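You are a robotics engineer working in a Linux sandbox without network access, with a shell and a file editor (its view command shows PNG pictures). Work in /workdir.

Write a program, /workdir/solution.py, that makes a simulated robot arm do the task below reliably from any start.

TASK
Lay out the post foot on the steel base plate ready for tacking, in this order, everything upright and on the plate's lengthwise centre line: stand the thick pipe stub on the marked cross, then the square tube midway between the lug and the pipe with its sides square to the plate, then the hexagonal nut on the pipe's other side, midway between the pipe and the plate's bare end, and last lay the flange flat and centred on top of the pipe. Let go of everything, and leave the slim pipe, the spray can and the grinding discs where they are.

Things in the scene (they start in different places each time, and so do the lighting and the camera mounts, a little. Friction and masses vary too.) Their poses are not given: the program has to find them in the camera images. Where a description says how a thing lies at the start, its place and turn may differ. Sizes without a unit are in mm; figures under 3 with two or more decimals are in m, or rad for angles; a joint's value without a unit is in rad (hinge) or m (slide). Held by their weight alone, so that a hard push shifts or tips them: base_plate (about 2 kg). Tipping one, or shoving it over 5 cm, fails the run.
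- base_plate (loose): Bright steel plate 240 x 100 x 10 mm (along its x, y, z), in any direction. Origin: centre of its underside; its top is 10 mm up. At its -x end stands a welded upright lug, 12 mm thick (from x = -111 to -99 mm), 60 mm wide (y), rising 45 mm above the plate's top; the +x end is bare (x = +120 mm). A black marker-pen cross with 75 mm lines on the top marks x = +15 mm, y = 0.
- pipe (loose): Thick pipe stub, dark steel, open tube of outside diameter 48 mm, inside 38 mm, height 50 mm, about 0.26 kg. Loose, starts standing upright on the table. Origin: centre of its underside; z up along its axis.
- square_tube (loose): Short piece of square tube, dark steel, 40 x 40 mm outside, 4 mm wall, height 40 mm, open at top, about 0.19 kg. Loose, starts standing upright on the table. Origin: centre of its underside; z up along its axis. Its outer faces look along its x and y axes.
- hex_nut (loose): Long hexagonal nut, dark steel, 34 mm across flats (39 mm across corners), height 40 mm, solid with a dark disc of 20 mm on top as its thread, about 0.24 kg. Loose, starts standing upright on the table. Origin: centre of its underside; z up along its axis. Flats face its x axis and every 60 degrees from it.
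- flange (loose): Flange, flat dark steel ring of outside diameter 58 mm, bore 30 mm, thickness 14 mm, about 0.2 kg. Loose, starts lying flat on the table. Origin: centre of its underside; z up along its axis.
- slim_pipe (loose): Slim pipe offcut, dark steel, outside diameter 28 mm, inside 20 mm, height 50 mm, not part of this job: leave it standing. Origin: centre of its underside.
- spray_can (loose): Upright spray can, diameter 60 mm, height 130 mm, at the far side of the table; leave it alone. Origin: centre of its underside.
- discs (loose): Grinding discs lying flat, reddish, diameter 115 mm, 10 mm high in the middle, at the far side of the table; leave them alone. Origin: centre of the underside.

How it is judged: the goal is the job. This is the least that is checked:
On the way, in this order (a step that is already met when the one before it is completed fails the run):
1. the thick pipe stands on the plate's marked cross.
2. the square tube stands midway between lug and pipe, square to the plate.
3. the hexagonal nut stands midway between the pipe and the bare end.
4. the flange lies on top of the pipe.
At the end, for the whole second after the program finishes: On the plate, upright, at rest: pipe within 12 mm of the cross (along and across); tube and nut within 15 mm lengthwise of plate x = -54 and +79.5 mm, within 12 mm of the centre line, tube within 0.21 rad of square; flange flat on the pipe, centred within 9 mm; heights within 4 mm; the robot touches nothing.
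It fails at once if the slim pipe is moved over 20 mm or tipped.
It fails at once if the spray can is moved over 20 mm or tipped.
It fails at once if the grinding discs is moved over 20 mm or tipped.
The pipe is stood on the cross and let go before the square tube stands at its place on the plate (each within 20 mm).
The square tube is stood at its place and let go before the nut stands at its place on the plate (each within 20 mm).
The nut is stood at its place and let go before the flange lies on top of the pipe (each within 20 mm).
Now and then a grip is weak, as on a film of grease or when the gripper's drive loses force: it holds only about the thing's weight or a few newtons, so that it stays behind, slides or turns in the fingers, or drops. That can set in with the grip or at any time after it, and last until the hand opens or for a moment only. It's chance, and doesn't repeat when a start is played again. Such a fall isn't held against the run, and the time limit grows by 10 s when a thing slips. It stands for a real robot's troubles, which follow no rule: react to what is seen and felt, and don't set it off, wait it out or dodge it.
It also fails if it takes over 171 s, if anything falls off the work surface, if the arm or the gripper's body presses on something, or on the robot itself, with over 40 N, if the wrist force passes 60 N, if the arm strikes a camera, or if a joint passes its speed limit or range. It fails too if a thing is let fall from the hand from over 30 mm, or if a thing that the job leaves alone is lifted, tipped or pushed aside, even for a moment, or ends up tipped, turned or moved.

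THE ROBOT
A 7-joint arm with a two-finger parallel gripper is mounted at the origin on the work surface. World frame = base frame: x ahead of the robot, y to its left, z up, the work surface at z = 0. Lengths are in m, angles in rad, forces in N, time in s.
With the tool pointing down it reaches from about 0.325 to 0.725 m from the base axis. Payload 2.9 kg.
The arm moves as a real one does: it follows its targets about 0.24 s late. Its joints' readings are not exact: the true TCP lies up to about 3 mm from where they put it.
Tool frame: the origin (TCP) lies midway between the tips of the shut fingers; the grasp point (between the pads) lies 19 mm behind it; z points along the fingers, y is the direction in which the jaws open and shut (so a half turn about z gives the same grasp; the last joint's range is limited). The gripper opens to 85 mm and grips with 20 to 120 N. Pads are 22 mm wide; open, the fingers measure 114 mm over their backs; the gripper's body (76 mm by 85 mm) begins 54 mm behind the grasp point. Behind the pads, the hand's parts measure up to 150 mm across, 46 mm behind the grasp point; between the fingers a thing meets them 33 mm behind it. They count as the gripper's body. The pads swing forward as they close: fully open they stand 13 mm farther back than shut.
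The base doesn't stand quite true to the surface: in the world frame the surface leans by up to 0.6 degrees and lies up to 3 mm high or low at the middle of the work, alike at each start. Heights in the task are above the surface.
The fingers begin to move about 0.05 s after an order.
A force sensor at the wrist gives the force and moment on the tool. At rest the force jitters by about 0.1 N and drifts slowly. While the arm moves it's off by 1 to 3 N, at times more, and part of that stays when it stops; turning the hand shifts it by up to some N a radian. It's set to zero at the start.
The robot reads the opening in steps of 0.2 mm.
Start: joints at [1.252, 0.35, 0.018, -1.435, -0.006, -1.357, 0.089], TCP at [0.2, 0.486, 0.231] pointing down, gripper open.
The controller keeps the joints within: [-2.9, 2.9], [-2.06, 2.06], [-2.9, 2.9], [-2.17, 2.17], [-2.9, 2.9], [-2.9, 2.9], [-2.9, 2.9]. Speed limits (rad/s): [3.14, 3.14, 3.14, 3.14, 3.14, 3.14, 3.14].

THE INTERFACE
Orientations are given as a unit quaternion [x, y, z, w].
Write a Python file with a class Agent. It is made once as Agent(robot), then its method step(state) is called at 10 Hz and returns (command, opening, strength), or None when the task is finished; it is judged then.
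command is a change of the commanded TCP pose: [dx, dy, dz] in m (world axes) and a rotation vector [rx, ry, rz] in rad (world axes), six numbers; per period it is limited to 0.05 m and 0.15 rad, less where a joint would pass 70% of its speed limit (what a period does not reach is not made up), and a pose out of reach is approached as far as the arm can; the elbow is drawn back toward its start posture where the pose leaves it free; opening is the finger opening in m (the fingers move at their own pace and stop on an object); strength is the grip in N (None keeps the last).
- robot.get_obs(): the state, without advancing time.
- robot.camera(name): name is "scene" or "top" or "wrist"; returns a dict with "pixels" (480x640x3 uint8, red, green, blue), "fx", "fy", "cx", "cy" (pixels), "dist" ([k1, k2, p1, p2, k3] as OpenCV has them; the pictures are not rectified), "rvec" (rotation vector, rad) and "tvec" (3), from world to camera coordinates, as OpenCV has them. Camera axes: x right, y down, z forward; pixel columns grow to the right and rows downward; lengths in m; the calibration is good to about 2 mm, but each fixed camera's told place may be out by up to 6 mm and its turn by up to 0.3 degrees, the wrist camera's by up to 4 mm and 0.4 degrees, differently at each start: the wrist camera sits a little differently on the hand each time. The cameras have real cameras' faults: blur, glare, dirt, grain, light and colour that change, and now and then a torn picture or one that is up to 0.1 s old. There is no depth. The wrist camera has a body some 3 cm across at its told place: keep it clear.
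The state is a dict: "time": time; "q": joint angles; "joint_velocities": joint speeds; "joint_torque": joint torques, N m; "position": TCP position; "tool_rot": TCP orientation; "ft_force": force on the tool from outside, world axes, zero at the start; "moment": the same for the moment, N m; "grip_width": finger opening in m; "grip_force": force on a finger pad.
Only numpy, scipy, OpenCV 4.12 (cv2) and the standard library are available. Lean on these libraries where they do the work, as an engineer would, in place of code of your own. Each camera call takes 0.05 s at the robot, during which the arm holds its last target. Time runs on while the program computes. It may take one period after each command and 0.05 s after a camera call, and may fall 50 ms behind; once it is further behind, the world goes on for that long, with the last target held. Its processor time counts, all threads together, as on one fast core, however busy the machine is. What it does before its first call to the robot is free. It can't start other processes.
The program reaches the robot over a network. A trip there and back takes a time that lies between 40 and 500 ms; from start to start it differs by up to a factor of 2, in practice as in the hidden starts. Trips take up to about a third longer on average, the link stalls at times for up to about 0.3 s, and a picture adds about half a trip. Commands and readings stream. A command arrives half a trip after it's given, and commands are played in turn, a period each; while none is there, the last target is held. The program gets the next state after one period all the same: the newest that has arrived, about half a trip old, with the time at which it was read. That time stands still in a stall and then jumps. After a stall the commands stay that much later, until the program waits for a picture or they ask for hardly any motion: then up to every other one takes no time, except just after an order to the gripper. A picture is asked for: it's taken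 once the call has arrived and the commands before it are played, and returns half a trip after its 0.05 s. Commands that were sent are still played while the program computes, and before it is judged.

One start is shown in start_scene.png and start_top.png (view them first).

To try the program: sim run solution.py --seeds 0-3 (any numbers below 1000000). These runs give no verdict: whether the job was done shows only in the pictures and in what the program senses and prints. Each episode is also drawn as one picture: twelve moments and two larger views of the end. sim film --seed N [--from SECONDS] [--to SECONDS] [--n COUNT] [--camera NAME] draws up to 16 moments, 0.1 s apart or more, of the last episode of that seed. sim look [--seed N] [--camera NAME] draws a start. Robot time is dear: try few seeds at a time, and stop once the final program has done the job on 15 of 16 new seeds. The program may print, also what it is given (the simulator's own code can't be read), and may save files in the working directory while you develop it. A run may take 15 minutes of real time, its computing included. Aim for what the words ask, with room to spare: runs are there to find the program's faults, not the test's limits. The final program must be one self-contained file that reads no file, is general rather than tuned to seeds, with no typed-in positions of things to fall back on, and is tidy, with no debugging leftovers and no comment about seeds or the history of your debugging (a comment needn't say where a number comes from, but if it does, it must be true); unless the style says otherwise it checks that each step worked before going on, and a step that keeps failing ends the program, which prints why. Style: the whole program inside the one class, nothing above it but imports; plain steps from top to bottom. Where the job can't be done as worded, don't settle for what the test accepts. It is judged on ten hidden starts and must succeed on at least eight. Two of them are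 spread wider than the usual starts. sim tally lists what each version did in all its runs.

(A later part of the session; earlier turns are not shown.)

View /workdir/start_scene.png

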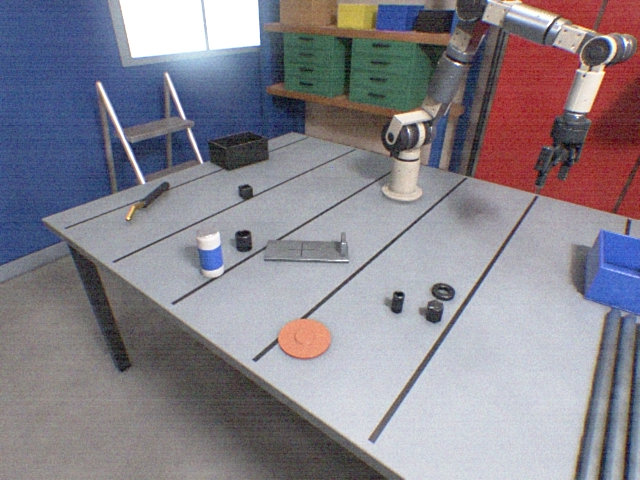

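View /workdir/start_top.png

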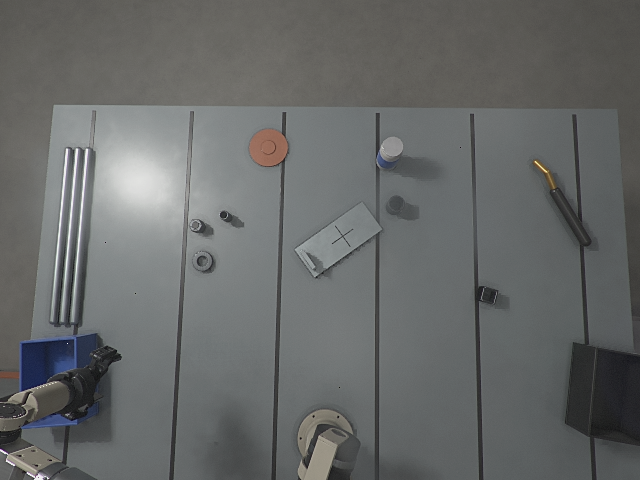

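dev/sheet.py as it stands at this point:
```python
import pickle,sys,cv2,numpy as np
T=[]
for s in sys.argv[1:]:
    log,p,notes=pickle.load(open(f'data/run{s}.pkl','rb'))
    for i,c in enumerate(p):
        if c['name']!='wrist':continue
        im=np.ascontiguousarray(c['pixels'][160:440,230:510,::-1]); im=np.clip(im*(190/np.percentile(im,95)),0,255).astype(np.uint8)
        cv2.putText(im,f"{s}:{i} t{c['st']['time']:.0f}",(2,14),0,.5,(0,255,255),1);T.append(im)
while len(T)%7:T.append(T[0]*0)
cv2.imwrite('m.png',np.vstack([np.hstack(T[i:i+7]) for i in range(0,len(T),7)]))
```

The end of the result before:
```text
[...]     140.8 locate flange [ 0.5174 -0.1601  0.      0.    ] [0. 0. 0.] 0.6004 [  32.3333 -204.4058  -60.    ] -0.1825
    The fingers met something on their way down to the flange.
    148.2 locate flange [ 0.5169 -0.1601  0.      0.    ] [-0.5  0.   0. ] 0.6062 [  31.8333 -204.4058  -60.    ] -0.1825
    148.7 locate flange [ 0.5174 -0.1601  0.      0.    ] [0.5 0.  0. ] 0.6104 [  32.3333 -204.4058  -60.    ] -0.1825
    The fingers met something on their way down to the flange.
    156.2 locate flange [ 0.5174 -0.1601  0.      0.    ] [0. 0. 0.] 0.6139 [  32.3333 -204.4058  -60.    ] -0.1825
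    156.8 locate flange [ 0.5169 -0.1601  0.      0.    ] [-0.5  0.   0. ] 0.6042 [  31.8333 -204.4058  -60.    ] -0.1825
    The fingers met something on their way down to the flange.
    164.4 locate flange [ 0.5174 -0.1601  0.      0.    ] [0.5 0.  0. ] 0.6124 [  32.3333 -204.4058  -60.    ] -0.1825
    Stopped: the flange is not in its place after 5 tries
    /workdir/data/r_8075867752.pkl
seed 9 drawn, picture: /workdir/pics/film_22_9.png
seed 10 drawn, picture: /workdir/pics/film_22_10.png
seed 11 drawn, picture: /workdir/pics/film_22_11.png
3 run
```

```bash
cd /workdir; python3 - <<'E'
import pickle,cv2,numpy as np
T=[]
for s,ts in ((9,(25.4,29.8,70.9,115.8,120.2,124.8)),(11,(24.4,91.7,129.1,130.6,132.7,140.2))):
    log,p,notes=pickle.load(open(f'data/run{s}.pkl','rb'))
    for t in ts:
        k=min([n for n in notes if n[2][0]=='locate'],key=lambda n:abs(n[0]-t))[1]
        im=np.ascontiguousarray(p[k-1]['pixels'][80:400,170:490,::-1]);cv2.putText(im,f'{s} {t}',(2,14),0,.5,(0,255,255));T.append(cv2.resize(im,None,fx=1.4,fy=1.4))
cv2.imwrite('m.png',np.vstack([np.hstack(T[i:i+4]) for i in (0,4,8)]))
np.set_printoptions(precision=2,suppress=True,linewidth=220,legacy='1.25')
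for s,a,b in((9,110.5,113.5),(11,133,138)):
  log,p,notes=pickle.load(open(f'data/run{s}.pkl','rb'))
  for l in log:
    if a<l['time']<b: print('%.2f'%l['time'],l['position']*1000,l['ft_force'],'%.1f %.1f'%(l['grip_width']*1000,l['grip_force']))
E
sim film --seed 9 --from 111 --to 113 --n 12 --camera wrist
```

View /workdir/m.png

```text
110.53 [475.62 200.16  43.48] [-2.31 -1.11 -3.09] 33.9 25.6
110.64 [482.9  185.81  43.48] [-1.4  -0.45 -3.54] 33.9 25.6
110.73 [488.63 174.54  43.48] [-1.58 -0.07 -2.68] 33.9 25.6
110.81 [493.31 165.31  43.48] [-0.93  0.61 -3.84] 33.9 25.6
110.94 [501.65 148.9   43.49] [-1.34 -0.23 -3.71] 33.9 25.6
111.05 [508.42 135.57  43.5 ] [-2.12  0.64 -4.31] 33.9 25.6
111.12 [513.11 126.33  43.5 ] [-2.14  0.82 -2.81] 33.9 25.6
111.22 [518.84 115.05  43.5 ] [-2.1   0.47 -3.26] 33.9 25.6
111.35 [527.16  98.67  43.5 ] [-0.69  0.83 -2.84] 33.9 25.6
111.43 [532.54  87.86  43.27] [-1.14  0.22 -2.15] 33.9 25.6
111.54 [539.2   71.87  42.62] [-1.28 -0.5  -2.89] 33.9 25.6
111.65 [546.31  57.51  42.85] [-2.27 -0.72 -0.03] 35.5 0.0
111.74 [552.11  46.32  43.02] [-2.41  0.73 -0.54] 35.5 0.0
111.84 [557.81  34.55  43.06] [-1.9   0.11 -0.81] 35.5 0.0
111.94 [562.56  23.71  42.37] [-2.57  0.1  -0.27] 28.5 0.0
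112.02 [565.29  16.27  41.61] [-1.07  0.67 -1.13] 17.3 0.0
112.15 [568.65   9.48  40.68] [-1.52 -0.2  -0.25] 0.2 0.0
112.24 [569.92   7.67  40.33] [-1.62 -0.1  -0.44] 0.0 0.0
112.34 [570.5    6.99  39.72] [-1.82 -0.12 -0.34] 0.0 0.0
112.45 [570.9    6.77  38.97] [-1.7   0.16 -0.58] 0.0 0.0
112.55 [571.25   6.71  38.35] [-1.65 -0.1  -0.3 ] 0.0 0.0
112.61 [571.46   6.7   38.01] [-1.79  0.02 -0.45] 0.0 0.0
112.73 [572.21   6.73  38.75] [-1.56 -0.09 -0.26] 0.0 0.0
112.83 [571.88   6.72  39.2 ] [-1.65 -0.07 -0.45] 0.0 0.0
112.95 [571.62   6.81  39.61] [-1.43  0.01 -0.69] 0.0 0.0
113.04 [571.49   6.95  39.81] [-1.45  0.06 -0.62] 0.0 0.0
113.14 [571.41   7.17  39.93] [-1.58  0.09 -0.58] 0.0 0.0
113.24 [571.35   7.47  39.97] [-1.41 -0.04 -0.53] 0.0 0.0
113.34 [571.31   7.83  39.99] [-1.58 -0.14 -0.67] 0.0 0.0
113.43 [571.29   8.21  39.98] [-1.5   0.05 -0.44] 0.0 0.0
133.09 [ 519.73 -146.48  144.76] [-0.36  0.76  0.59] 82.0 0.0
133.20 [ 518.02 -152.39  144.76] [-0.27  0.22  0.34] 82.0 0.0
133.28 [ 516.96 -156.38  144.76] [-0.6   0.37  0.72] 82.0 0.0
133.41 [ 516.66 -161.22  143.07] [-0.81  0.19  1.38] 82.0 0.0
133.51 [ 516.69 -162.06  137.29] [-0.21  0.59  0.58] 82.0 0.0
133.61 [ 517.28 -160.14  127.8 ] [-0.64  0.04  1.32] 82.0 0.0
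133.70 [ 517.67 -158.61  117.14] [-0.7   0.38  0.8 ] 82.0 0.0
133.80 [ 518.05 -157.18  104.42] [-0.98  0.63 -0.21] 82.0 0.0
133.88 [ 518.35 -156.16   93.45] [-0.36  0.34  0.05] 82.0 0.0
134.00 [ 517.97 -157.42   77.91] [ 0.38  0.06 -0.11] 82.0 0.0
134.11 [ 517.7  -158.41   63.39] [-1.15 -0.44 -0.1 ] 82.0 0.0
134.20 [ 517.48 -158.94   51.26] [-0.78  0.26  0.97] 82.0 0.0
134.31 [ 517.29 -159.26   38.26] [-1.25  0.13 -0.21] 82.0 0.0
134.40 [ 517.18 -159.34   29.06] [-0.54  0.77  0.08] 82.0 0.0
134.48 [ 517.13 -159.31   22.4 ] [-0.49  0.67  0.34] 82.0 0.0
134.61 [ 517.09 -159.15   15.68] [-0.41  0.59  0.01] 82.0 0.0
134.70 [ 517.15 -159.02   13.15] [-0.22  0.28  0.45] 82.0 0.0
134.80 [ 517.21 -158.85   11.76] [-0.5   0.44  0.22] 82.0 0.0
134.90 [ 517.22 -159.03   11.15] [-0.26  0.03  0.3 ] 82.0 0.0
135.01 [ 517.19 -159.08   10.82] [-0.26  0.25  0.39] 82.0 0.0
135.10 [ 517.17 -159.11   10.68] [-0.35  0.2   0.41] 82.0 0.0
135.20 [ 517.13 -159.12   10.57] [-0.36  0.13  0.47] 82.0 0.0
135.31 [ 517.09 -159.13   10.47] [-0.47  0.11  0.38] 82.0 0.0
135.39 [ 517.06 -159.14   10.4 ] [-0.43  0.11  0.37] 82.0 0.0
135.49 [ 517.05 -159.14   10.31] [-0.35 -0.01  0.37] 82.0 0.0
135.53 [ 517.06 -159.15   10.27] [-0.38 -0.02  0.28] 82.0 0.0
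135.70 [ 517.15 -159.17    9.45] [-0.38  0.19  0.33] 82.0 0.0
135.80 [ 517.09 -159.16    8.57] [-0.49  0.22  0.3 ] 82.0 0.0
135.90 [ 517.08 -159.16    7.9 ] [-0.5   0.32  0.55] 82.0 0.0
136.00 [ 517.08 -159.16    7.45] [-0.48  0.29  0.61] 82.0 0.0
136.11 [ 517.1  -159.17    6.95] [-0.41  0.28  0.42] 82.0 0.0
136.21 [ 517.1  -159.17    6.31] [-0.47  0.24  0.54] 82.0 0.0
136.28 [ 517.09 -159.16    5.78] [-0.35  0.15  0.49] 82.0 0.0
136.39 [ 517.08 -159.16    5.07] [-0.65  0.29  0.47] 82.0 0.0
136.49 [ 517.09 -159.17    4.51] [-0.49  0.2   0.73] 82.0 0.0
136.60 [ 517.1  -159.17    3.91] [-0.45  0.28  0.66] 82.0 0.0
136.71 [ 517.09 -159.16    3.29] [-0.95  0.23  0.48] 82.0 0.0
136.81 [ 517.09 -159.16    2.68] [-0.7   0.16  0.79] 82.0 0.0
136.90 [ 517.09 -159.16    2.13] [-0.51  0.04  0.66] 82.0 0.0
136.98 [ 517.08 -159.16    1.63] [-0.31  0.28  0.44] 82.0 0.0
137.08 [ 517.06 -159.15    1.28] [-0.3   0.24  0.37] 82.0 0.0
137.17 [ 517.11 -159.17    1.19] [-0.49  0.29  0.52] 82.0 0.0
137.28 [ 517.11 -159.17    0.85] [-0.41  0.31  0.59] 82.0 0.0
137.41 [ 517.09 -159.16    0.31] [-0.37  0.19  0.58] 82.0 0.0
137.50 [ 517.08 -159.16   -0.08] [-0.38  0.07  0.48] 82.0 0.0
137.61 [ 517.12 -159.17   -0.3 ] [-0.67  0.44  1.81] 82.0 0.6
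137.70 [ 517.23 -159.2    -0.34] [-0.5   0.36  3.24] 82.0 1.3
137.78 [ 517.46 -159.27   -0.4 ] [-0.67  0.21  5.01] 82.0 2.1
137.91 [ 517.45 -159.25   -0.52] [-1.68  0.71  8.51] 82.0 3.9
picture: /workdir/pics/part_0_9.png
```

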